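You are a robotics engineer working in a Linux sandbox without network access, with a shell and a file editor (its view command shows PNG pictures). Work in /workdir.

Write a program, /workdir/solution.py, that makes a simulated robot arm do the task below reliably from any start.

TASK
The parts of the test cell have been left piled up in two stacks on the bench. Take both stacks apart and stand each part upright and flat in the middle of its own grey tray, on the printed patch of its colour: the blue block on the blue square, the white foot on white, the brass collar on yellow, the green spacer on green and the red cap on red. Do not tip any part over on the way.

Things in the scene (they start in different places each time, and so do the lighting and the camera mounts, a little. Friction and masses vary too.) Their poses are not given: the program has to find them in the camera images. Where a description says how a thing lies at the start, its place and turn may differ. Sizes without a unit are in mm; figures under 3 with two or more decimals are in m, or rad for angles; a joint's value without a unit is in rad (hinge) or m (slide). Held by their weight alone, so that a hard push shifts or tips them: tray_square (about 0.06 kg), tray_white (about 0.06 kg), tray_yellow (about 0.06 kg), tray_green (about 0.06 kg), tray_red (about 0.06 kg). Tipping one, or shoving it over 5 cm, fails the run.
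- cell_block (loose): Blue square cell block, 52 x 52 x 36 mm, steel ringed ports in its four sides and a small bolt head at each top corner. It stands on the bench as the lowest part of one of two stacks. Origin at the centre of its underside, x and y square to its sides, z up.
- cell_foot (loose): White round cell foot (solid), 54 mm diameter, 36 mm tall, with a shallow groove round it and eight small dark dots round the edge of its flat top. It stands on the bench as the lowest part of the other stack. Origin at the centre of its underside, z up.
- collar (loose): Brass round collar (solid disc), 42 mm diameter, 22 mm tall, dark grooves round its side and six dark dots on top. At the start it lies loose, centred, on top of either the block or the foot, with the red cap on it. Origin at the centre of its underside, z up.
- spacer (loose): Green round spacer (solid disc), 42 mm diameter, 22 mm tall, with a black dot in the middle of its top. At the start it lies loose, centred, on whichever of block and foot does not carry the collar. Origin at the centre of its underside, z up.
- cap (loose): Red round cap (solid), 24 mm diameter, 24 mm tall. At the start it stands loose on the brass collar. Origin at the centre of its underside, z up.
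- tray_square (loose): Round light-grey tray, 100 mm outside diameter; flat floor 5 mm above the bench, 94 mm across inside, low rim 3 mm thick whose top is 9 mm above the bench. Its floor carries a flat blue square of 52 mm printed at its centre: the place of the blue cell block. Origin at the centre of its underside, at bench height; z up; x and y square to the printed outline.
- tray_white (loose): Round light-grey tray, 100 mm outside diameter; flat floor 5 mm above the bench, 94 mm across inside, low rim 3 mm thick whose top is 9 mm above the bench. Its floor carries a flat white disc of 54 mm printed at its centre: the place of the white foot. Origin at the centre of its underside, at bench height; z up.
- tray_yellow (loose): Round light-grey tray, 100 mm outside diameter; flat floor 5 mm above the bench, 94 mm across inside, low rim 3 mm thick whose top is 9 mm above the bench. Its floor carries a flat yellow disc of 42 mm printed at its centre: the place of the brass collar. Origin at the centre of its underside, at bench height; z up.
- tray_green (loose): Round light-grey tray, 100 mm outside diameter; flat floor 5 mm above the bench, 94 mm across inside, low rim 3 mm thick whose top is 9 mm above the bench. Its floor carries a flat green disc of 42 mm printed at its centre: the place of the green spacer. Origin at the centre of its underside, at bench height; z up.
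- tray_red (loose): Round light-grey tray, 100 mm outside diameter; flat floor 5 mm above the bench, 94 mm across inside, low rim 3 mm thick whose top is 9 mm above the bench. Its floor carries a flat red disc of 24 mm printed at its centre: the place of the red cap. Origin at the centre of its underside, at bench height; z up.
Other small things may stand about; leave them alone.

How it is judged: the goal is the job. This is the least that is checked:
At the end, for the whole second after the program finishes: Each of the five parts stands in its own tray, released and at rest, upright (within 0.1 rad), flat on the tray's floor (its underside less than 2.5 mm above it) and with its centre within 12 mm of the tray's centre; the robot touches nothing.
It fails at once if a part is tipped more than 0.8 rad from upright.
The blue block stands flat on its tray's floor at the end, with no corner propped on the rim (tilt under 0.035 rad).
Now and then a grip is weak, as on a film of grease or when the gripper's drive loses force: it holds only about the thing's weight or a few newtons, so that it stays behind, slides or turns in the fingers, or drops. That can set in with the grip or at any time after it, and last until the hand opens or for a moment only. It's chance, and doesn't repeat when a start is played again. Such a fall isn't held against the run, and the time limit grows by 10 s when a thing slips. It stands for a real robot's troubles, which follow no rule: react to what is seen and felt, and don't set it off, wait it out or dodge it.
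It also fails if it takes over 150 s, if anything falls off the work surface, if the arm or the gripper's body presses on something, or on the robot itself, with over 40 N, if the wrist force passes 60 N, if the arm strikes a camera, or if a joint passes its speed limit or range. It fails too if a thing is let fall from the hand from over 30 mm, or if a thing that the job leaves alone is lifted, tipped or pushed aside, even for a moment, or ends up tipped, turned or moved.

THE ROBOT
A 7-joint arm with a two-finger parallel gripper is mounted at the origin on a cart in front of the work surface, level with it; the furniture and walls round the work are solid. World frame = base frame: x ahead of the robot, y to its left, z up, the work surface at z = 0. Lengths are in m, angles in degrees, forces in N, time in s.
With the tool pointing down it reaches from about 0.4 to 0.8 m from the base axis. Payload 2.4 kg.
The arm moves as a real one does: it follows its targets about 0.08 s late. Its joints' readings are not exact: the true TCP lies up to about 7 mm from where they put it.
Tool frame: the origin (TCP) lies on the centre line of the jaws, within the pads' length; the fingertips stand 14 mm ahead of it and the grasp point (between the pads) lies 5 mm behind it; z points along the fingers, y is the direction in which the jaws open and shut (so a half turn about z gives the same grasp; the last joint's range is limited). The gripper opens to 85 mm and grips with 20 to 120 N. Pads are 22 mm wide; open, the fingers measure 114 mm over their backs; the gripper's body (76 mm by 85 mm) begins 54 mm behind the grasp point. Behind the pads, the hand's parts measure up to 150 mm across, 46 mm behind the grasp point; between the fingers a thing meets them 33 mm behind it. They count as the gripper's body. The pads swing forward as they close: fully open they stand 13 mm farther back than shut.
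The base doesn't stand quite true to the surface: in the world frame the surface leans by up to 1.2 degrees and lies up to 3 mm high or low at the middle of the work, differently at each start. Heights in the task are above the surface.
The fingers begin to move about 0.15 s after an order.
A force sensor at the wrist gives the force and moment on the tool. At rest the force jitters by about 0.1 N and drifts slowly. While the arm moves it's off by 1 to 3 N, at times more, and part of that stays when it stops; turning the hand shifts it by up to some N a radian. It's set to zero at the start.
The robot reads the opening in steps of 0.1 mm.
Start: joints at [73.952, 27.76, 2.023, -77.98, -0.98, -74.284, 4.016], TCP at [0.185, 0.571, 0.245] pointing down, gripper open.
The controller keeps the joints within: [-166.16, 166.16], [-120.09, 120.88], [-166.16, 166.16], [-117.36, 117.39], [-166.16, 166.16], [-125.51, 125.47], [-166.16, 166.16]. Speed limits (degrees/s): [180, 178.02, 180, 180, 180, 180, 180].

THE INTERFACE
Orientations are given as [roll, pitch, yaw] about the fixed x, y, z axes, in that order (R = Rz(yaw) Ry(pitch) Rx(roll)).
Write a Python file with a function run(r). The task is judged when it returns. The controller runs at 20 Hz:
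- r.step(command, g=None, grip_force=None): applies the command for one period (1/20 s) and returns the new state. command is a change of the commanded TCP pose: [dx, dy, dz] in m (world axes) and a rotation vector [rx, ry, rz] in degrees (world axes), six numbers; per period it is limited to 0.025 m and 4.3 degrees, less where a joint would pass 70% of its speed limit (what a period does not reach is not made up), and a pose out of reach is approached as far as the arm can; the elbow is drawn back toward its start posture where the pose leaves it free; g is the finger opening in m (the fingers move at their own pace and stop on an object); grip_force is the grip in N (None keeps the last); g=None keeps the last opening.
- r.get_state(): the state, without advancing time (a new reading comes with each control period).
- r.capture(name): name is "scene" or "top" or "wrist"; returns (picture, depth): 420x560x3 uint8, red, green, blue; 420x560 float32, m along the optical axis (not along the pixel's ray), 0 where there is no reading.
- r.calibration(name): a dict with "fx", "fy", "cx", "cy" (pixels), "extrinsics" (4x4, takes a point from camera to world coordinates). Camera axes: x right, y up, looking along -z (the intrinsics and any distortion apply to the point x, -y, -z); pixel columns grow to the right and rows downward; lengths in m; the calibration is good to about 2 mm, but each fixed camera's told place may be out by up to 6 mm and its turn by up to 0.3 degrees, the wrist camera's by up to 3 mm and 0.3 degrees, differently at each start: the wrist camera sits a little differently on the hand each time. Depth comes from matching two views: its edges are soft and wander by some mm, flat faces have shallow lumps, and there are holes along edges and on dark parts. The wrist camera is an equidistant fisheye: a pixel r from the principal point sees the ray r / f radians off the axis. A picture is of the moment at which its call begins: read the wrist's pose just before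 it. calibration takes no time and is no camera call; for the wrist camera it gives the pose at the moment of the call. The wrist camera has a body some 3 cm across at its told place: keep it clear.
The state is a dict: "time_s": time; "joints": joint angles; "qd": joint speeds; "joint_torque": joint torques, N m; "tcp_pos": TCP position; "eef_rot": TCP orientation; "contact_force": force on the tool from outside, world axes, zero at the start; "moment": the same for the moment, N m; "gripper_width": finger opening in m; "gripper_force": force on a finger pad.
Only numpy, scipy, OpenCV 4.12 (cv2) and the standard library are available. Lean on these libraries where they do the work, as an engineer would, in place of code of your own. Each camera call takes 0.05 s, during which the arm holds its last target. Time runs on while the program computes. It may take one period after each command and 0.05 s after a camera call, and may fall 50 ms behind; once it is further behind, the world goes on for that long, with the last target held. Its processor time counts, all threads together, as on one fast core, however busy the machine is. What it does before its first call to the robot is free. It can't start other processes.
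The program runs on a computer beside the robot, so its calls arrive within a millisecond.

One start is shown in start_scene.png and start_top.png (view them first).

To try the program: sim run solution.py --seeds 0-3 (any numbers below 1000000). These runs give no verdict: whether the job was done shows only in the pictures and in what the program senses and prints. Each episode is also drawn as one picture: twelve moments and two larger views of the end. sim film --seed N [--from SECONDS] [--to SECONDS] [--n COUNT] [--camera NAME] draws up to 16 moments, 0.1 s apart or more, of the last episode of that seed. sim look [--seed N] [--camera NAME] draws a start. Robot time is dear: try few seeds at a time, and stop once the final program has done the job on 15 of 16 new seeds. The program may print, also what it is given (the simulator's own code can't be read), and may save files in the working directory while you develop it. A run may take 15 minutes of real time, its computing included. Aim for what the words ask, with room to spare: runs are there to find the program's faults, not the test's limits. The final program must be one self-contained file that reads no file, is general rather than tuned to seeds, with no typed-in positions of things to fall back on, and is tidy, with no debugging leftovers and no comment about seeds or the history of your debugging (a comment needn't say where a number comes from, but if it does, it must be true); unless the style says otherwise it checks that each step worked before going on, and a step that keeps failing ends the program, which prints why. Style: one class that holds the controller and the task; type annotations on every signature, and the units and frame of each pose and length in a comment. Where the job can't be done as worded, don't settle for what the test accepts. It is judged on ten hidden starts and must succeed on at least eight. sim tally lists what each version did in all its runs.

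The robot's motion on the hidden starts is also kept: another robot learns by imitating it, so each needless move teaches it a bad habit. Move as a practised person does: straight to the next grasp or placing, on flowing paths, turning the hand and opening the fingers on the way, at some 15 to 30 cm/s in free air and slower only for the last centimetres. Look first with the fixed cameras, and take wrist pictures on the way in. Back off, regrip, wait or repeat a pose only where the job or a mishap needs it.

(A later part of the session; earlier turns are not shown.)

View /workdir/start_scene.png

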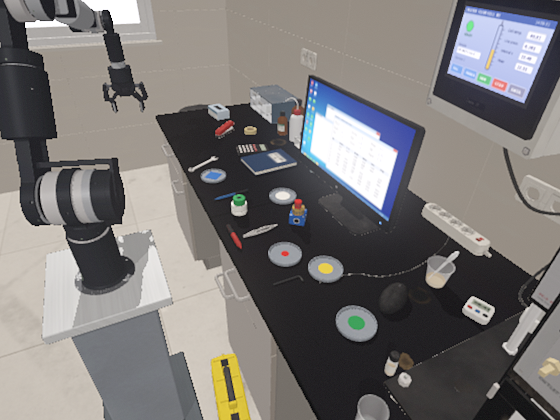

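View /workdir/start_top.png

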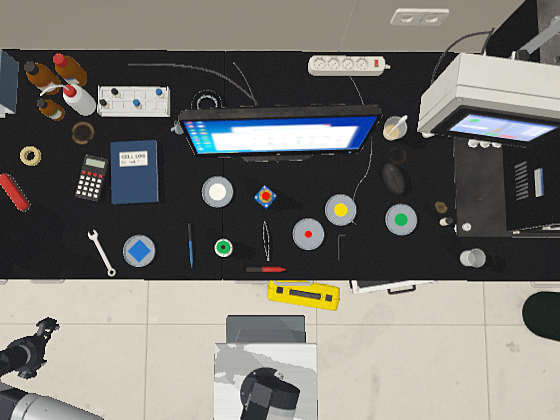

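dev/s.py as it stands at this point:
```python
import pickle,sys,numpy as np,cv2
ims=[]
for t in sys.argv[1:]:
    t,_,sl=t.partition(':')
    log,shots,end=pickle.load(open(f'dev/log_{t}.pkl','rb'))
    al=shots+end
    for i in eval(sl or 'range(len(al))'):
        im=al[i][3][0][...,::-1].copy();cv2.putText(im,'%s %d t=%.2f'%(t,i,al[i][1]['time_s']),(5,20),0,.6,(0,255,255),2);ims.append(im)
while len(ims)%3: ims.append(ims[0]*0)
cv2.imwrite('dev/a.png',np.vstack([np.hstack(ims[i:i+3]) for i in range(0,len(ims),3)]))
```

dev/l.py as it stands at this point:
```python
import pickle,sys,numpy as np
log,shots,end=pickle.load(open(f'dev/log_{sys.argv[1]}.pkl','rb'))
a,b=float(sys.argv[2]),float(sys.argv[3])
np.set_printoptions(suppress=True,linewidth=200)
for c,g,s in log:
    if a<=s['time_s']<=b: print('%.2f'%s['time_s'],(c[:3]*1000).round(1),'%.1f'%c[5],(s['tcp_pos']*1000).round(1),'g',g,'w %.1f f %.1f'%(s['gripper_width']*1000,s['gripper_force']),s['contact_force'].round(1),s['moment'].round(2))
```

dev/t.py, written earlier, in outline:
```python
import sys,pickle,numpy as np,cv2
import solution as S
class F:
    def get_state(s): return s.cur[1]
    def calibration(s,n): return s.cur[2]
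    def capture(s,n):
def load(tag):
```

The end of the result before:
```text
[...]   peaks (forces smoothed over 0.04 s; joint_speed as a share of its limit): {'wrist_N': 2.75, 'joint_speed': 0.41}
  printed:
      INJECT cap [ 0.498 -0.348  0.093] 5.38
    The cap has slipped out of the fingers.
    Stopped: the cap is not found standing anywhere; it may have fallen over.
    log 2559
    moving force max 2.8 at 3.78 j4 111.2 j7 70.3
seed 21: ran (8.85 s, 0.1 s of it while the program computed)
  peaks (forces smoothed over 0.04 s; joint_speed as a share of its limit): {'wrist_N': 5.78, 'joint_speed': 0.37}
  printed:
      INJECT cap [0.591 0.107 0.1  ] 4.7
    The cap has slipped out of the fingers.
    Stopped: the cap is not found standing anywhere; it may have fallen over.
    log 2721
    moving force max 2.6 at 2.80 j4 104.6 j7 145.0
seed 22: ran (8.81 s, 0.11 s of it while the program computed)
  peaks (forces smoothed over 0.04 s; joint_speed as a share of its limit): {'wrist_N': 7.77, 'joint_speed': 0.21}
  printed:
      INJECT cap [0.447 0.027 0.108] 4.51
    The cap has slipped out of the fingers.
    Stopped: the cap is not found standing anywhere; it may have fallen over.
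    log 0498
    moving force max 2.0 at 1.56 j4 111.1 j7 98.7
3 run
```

```bash
cd /workdir; python3 dev/s.py 3852:-5,-4,-3 2559:-5,-4,-3 2721:-5,-4,-3 0498:-5,-4,-3
```

View /workdir/dev/a.png

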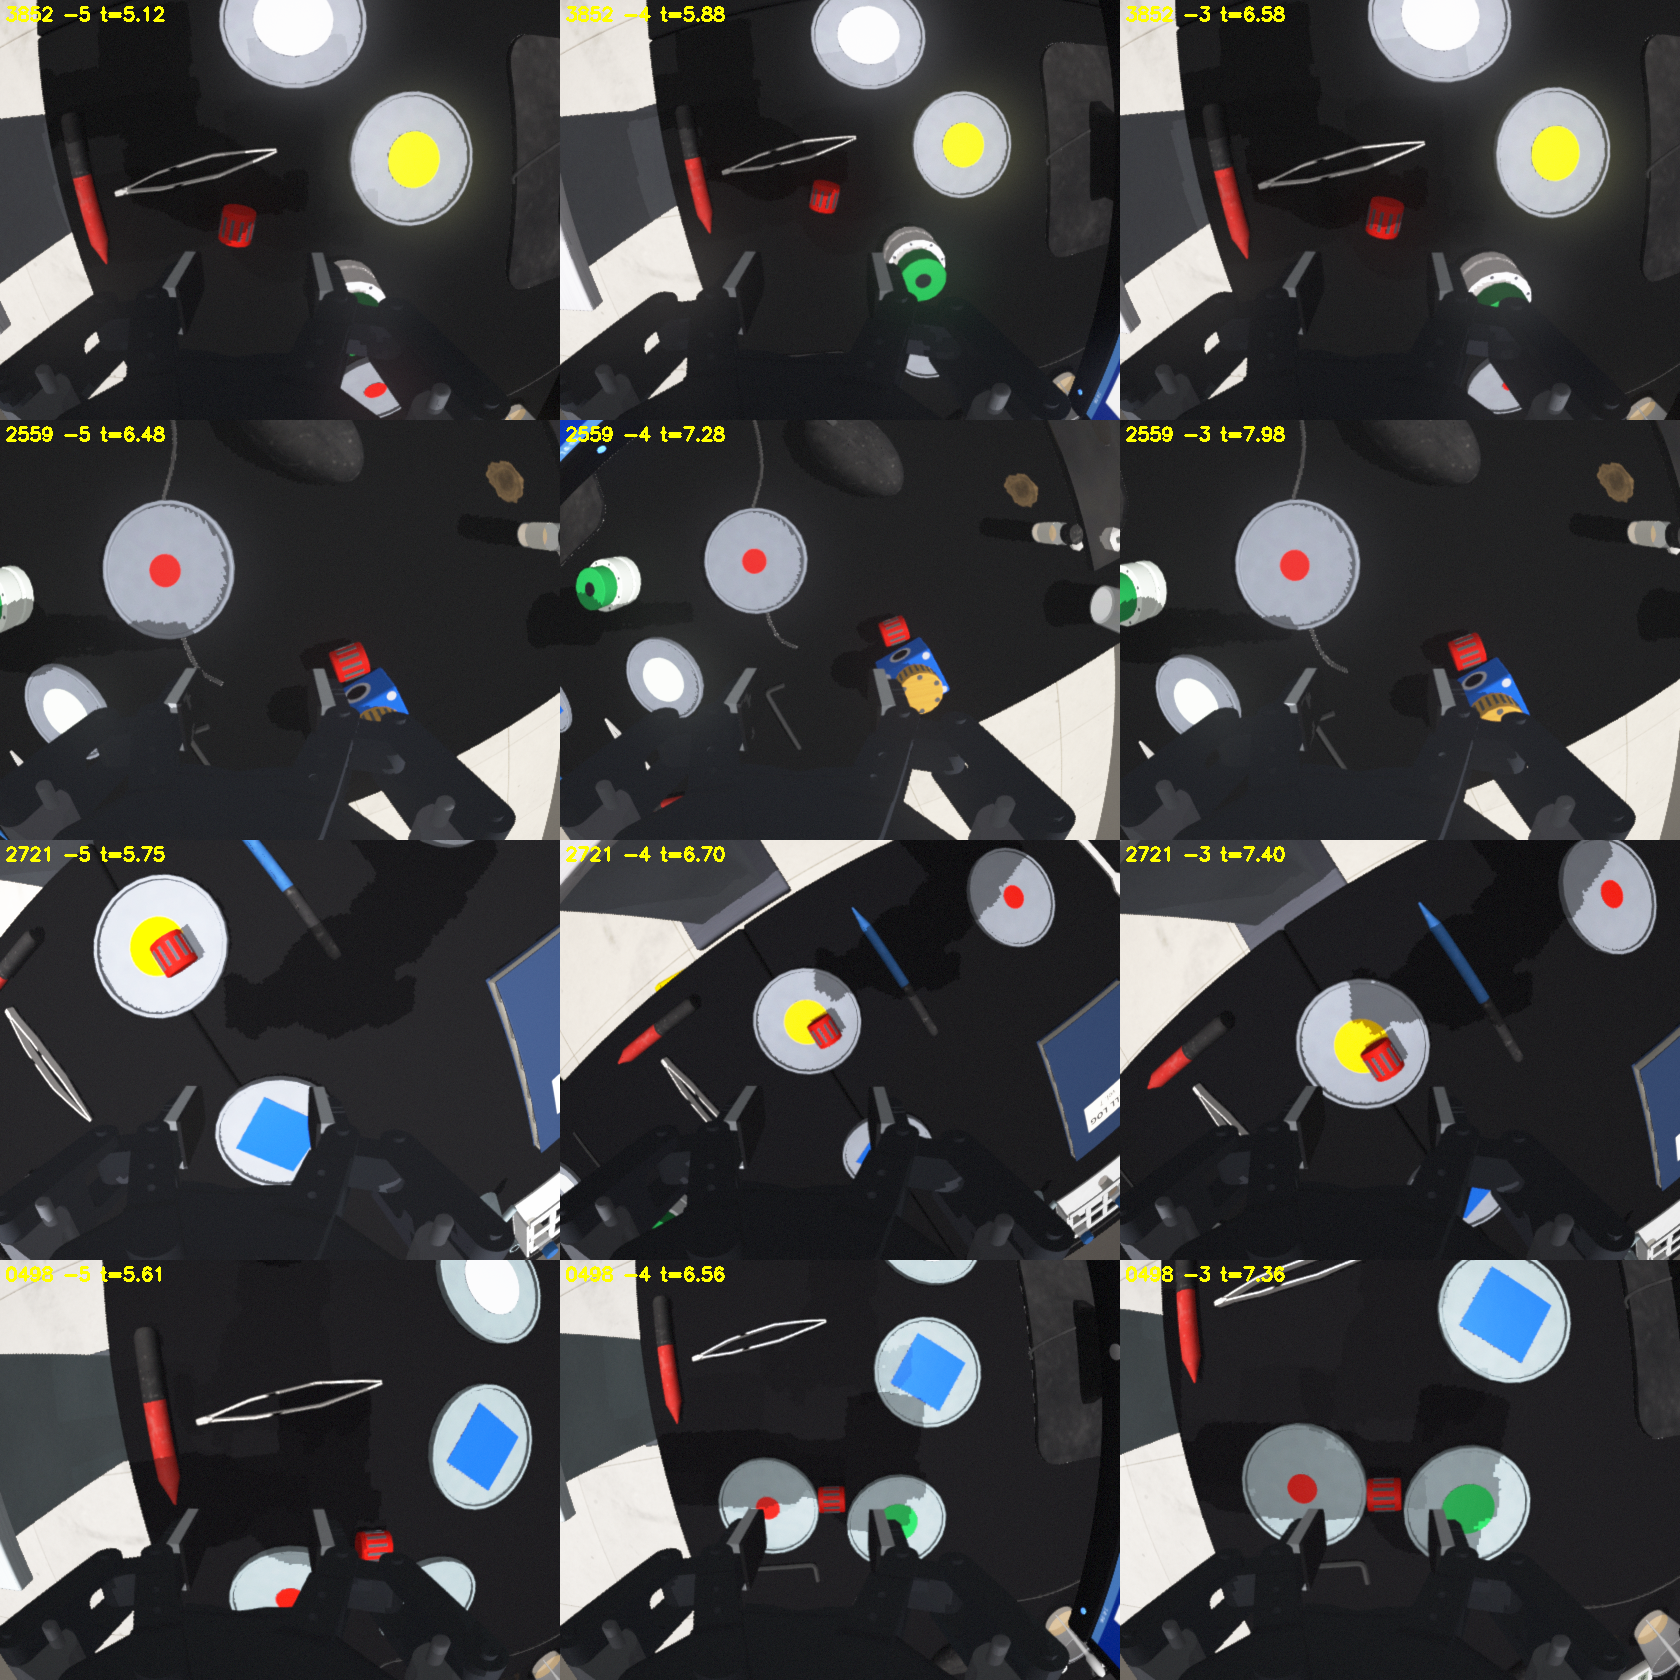

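```bash
cd /workdir; sed -i "s/done=set()/done={'cap'}/" dev/inj.py; cat solution.py dev/wrap_tail.py dev/inj.py > dev/wi.py; sim run dev/wi.py --seeds 20-23 | grep -v -E "WEAK|drawn"
```

```text
seed 20: ran (14.21 s, 0.11 s of it while the program computed)
  peaks (forces smoothed over 0.04 s; joint_speed as a share of its limit): {'wrist_N': 7.38, 'joint_speed': 0.41}
  printed:
    The cap stands 0.1 mm from the middle of its tray, tilted 0.3 degrees.
      INJECT collar [ 0.458 -0.117  0.078] 10.21
    The collar has slipped out of the fingers.
    Stopped: the collar is not found standing anywhere; it may have fallen over.
    log 2559
    moving force max 4.5 at 9.16 j4 111.2 j7 88.8
seed 21: ran (14.36 s, 0.11 s of it while the program computed)
  peaks (forces smoothed over 0.04 s; joint_speed as a share of its limit): {'wrist_N': 7.44, 'joint_speed': 0.37}
  printed:
    The cap stands 0.1 mm from the middle of its tray, tilted 0.6 degrees.
      INJECT collar [0.601 0.038 0.079] 10.36
    The collar has slipped out of the fingers.
    Stopped: the collar is not found standing anywhere; it may have fallen over.
    log 2721
    moving force max 3.5 at 10.06 j4 100.1 j7 151.3
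seed 22: stopped at 10.60 s: the force at the wrist passed 60 N (10.6 s, 0.11 s of it while the program computed)
  peaks (forces smoothed over 0.04 s; joint_speed as a share of its limit): {'wrist_N': 61.24, 'joint_speed': 0.2}
  printed:
    The cap stands 1.4 mm from the middle of its tray, tilted 0.8 degrees.
      INJECT spacer [ 0.55  -0.103  0.077] 10.06
    The spacer has slipped out of the fingers.
seed 23: ran (13.07 s, 0.07 s of it while the program computed)
  peaks (forces smoothed over 0.04 s; joint_speed as a share of its limit): {'wrist_N': 15.77, 'joint_speed': 0.36}
  printed:
    The cap stands 0.6 mm from the middle of its tray, tilted 0.8 degrees.
      INJECT spacer [0.527 0.017 0.084] 10.47
    The spacer has slipped out of the fingers.
    Stopped: the spacer has landed upside down.
    log 7160
    moving force max 3.9 at 7.88 j4 110.0 j7 57.7
4 run
```

```bash
cd /workdir; sim film --seed 22 --from 9.9 --to 10.6 --n 8 --camera wrist; sim film --seed 23 --from 10.4 --to 11.1 --n 8 --camera scene; python3 dev/s.py 2559:-5,-4,-3 2721:-5,-4,-3 7160:-3,-2,-1; python3 dev/l.py 7160 10.4 11.1;python3 dev/l.py 2559 10.2 10.9; ls -t pics | head -3
```

View /workdir/dev/a.png

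```text
picture: /workdir/pics/part_0_22.png
picture: /workdir/pics/part_1_23.png
10.43 [-2.4 11.2 -0.8] -2.3 [532.3  -9.4  93.2] g 0.0 w 40.6 f 30.4 [-1.3 -0.2 -0.9] [0.01 0.01 0.01]
10.47 [-2.4 11.2 -1. ] -2.3 [529.8   2.1  92.4] g 0.0 w 40.6 f 30.4 [-1.1 -1.1 -0.4] [ 0.02 -0.   -0.01]
10.53 [-2.4 11.2 -1.1] -2.2 [527.4  13.4  91.3] g 0.085 w 40.6 f 30.4 [-0.5 -1.4 -0.6] [ 0.02 -0.01 -0.01]
10.57 [-2.3 11.2 -1.4] -2.1 [525.   24.7  90.3] g 0.085 w 40.6 f 30.4 [-0.4 -1.6 -0.7] [ 0.02  0.03 -0.01]
10.62 [-2.3 11.1 -1.9] -2.0 [522.7  36.   89.3] g 0.0 w 40.6 f 30.4 [-0.8 -0.8 -1.8] [ 0.03  0.02 -0.02]
10.68 [-2.3 11.  -2.5] -1.8 [520.7  47.2  88.1] g 0.0 w 46.5 f 0.0 [-1.5 -1.9  0.7] [ 0.01  0.02 -0.01]
10.72 [-2.2 10.7 -3.4] -1.6 [518.6  58.3  86.2] g 0.0 w 53.8 f 0.0 [-1.4 -1.1  0.4] [ 0.01  0.01 -0.01]
10.78 [-2.1 10.1 -4.6] -1.2 [516.6  69.2  83.4] g 0.0 w 49.6 f 0.0 [-1.9 -0.6 -0.6] [ 0.03 -0.01 -0.01]
10.82 [-2.4 11.9 -9.2] -0.8 [514.7  79.8  79.3] g 0.0 w 42.3 f 0.0 [-1.7 -1.   0.4] [ 0.   -0.01  0.01]
10.93 [ -1.4   6.9 -10.2] -0.1 [510.5  95.6  67.9] g 0.0 w 27.4 f 0.0 [-2.  -1.   0.1] [0.06 0.07 0.  ]
10.97 [-0.3  1.1 -3.9] -0.0 [510.3  99.5  62. ] g 0.068 w 19.8 f 0.0 [-1.  -1.2 -0.4] [ 0.05 -0.02  0.01]
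11.03 [-0.1  0.7 -2.2] -0.0 [509.3 102.2  55.6] g 0.068 w 12.3 f 0.0 [-1.4 -0.3 -0.5] [ 0.07  0.01 -0.01]
11.07 [-0.1  0.2 -0.8] -0.0 [507.9 103.4  51. ] g 0.068 w 4.8 f 0.0 [-2.  -1.1 -1. ] [ 0.03  0.   -0.02]
10.21 [ 0.1 11.5 -0.4] -0.8 [ 456.6 -130.9   90.1] g 0.0 w 40.7 f 30.5 [ 0.7 -2.4 -2.1] [-0.   -0.01  0.03]
10.26 [ 0.1 11.5 -0.4] -0.8 [ 456.6 -119.5   89.7] g 0.085 w 40.7 f 30.5 [ 1.3 -2.4 -1.9] [0.   0.01 0.04]
10.31 [ 0.1 11.5 -0.4] -0.8 [ 456.6 -108.1   89.3] g 0.085 w 40.7 f 30.5 [ 1.1 -3.1 -1.8] [ 0.   -0.01  0.04]
10.36 [ 0.1 11.5 -0.4] -0.8 [456.6 -96.8  88.9] g 0.0 w 40.7 f 30.5 [ 0.9 -3.2 -0.9] [ 0.01 -0.    0.05]
10.41 [ 0.1 11.5 -0.4] -0.8 [456.7 -85.4  88.6] g 0.0 w 46.5 f 0.0 [ 0.4 -3.3  0.9] [ 0.   -0.02  0.02]
10.46 [ 0.1 11.5 -0.4] -0.8 [456.9 -73.9  88.3] g 0.0 w 53.8 f 0.0 [ 1.2 -2.5  0.7] [-0.02  0.    0.03]
10.51 [ 0.1 11.5 -0.4] -0.8 [457.  -62.4  87.9] g 0.0 w 49.6 f 0.0 [ 1.3 -3.  -0. ] [-0.   -0.01  0.03]
10.56 [ 0.1 11.5 -0.4] -0.8 [457.1 -50.9  87.5] g 0.0 w 42.3 f 0.0 [ 1.2 -2.2 -0.2] [-0.02 -0.    0.04]
10.61 [ 0.1 11.5 -0.4] -0.8 [457.1 -39.4  87.1] g 0.0 w 34.8 f 0.0 [ 0.3 -1.7  0.2] [ 0.   -0.02  0.03]
10.66 [ 0.   8.  -0.3] -0.6 [457.2 -28.   86.7] g 0.068 w 27.4 f 0.0 [ 0.9 -0.9 -0.5] [0.04 0.01 0.04]
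10.71 [ 0.   4.6 -0.2] -0.3 [457.2 -18.2  86.5] g 0.068 w 19.9 f 0.0 [ 1.3 -0.9  0. ] [ 0.09 -0.01  0.05]
10.76 [ 0.   1.7 -0.1] -0.1 [457.4 -11.5  86.5] g 0.068 w 12.4 f 0.0 [ 1.2 -0.9  0.2] [ 0.1  -0.01  0.04]
10.81 [-0.  -0.3  0.1] 0.0 [457.5  -8.1  86.5] g 0.068 w 18.2 f 0.0 [ 0.8 -1.  -0. ] [0.07 0.   0.04]
10.86 [-0.  -1.3  0.3] 0.0 [457.6  -7.7  86.5] g 0.068 w 25.7 f 0.0 [ 0.8 -1.6  0.2] [ 0.04 -0.01  0.04]
part_1_23.png
part_0_22.png
film_39_23.png
```

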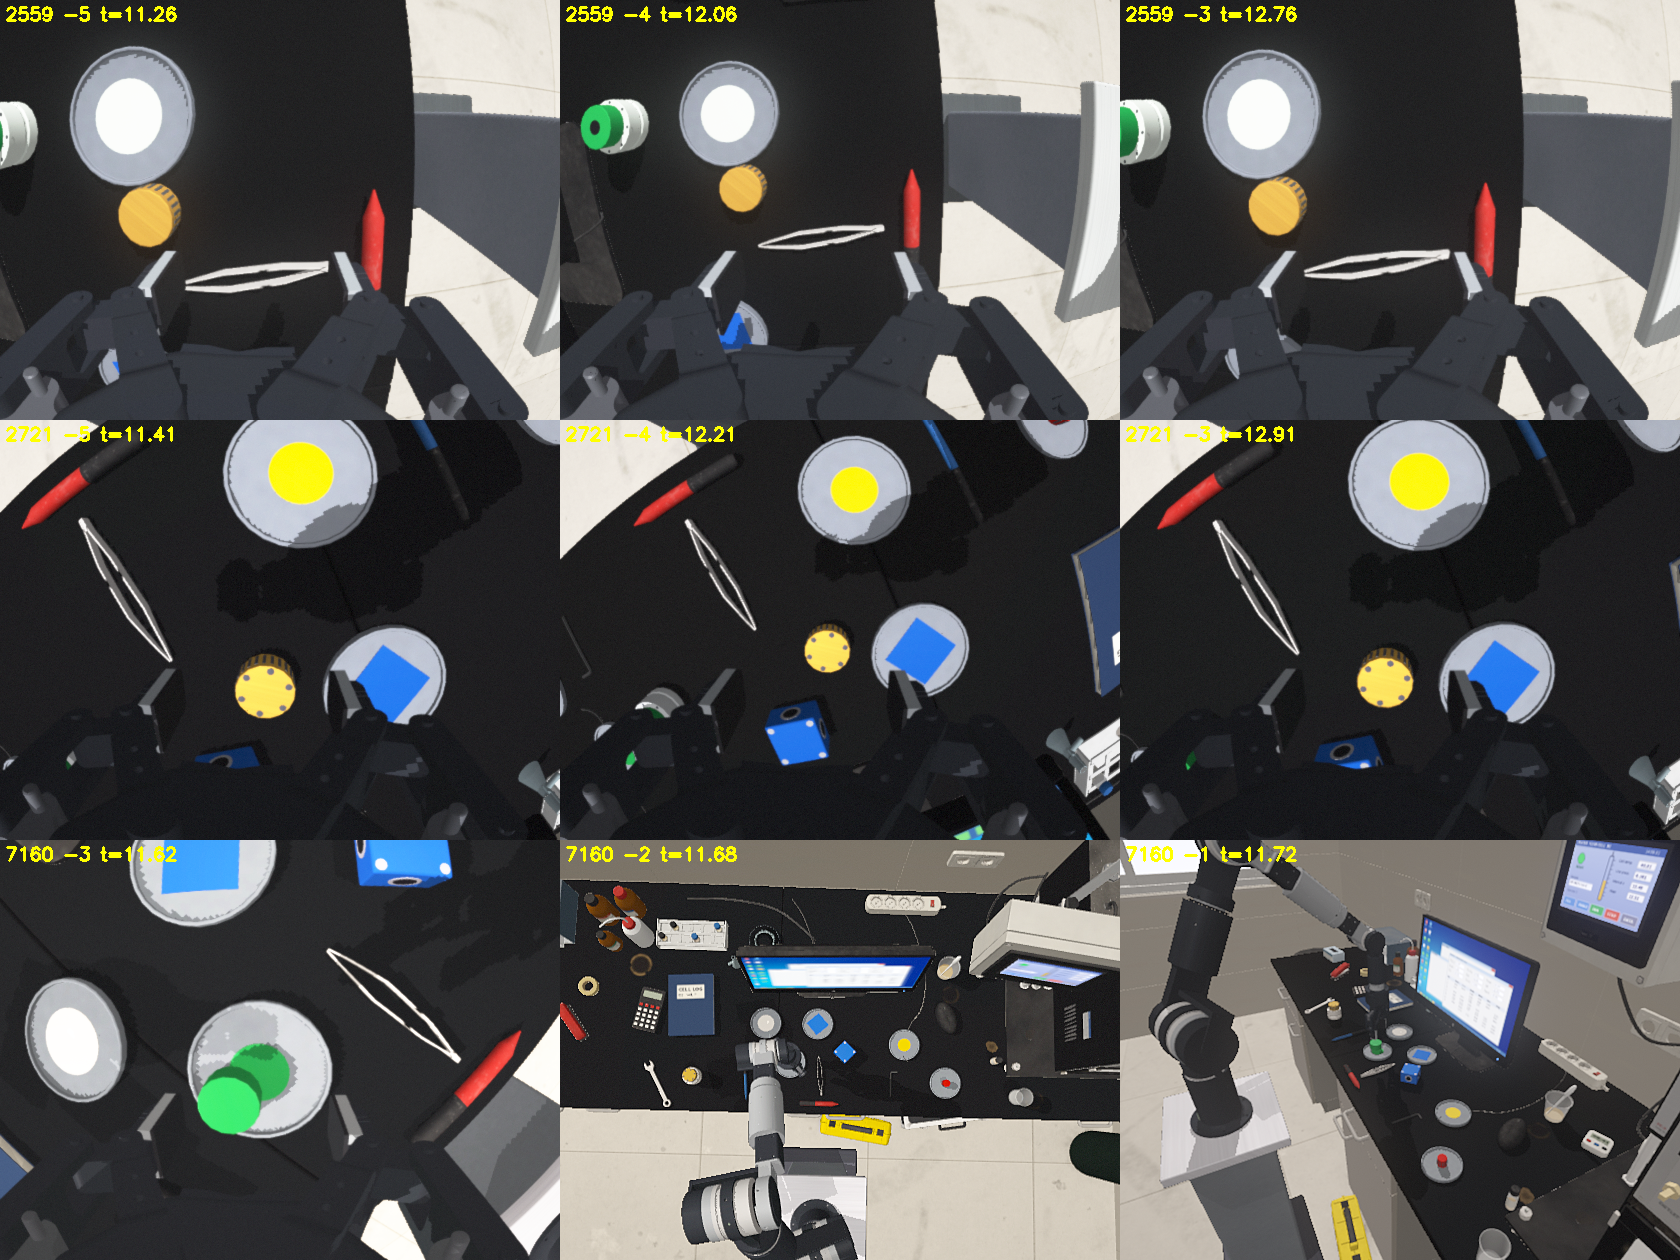

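```bash
cd /workdir; cat > dev/t7.py <<'E'
import sys
sys.path.insert(0,'/workdir/dev')
from t import *
np.set_printoptions(precision=4)
fo=S.Unstacker.fit_outline
def spy(e,w,sq=False): r=fo(e,w,sq);print('   fit',len(e),r);return r
fp=S.Unstacker.fit_plane
def spy2(p,b): r=fp(p,b);print('   plane',len(p),np.median(abs(p[:,:2]@r[:2]+r[2]-p[:,2])));return r
for tag in('2721','2559'):
    u,f,log,shots,end=load(tag);u.fit_outline=spy;u.fit_plane=spy2
    for i in(-3,-2,-1):
        f.cur=shots[i];v=u.look('wrist');c=u.spot(v,'collar');print(tag,i,c,v.hand)
        for x in c: print(u.see_part(v,'collar',x,.01))
E
python3 dev/t7.py
```

View /workdir/pics/part_0_22.png

```text
2721 -3 [] [  0.542    0.0829   0.0819  -0.041    0.0963 155.7194]
2721 -2 [] [  0.5417   0.0846   0.1624  -0.1002   0.0944 156.0407]
2721 -1 [] [  0.5405   0.0846   0.1015   0.1365  -0.1583 156.09  ]
2559 -3 [] [  0.4574  -0.0417   0.0816  -0.0235  -0.0403 -93.2485]
2559 -2 [] [  0.4582  -0.041    0.1627   0.1946   0.0512 -93.0769]
2559 -1 [] [  0.4568  -0.0408   0.1017  -0.232   -0.0614 -92.9983]
```

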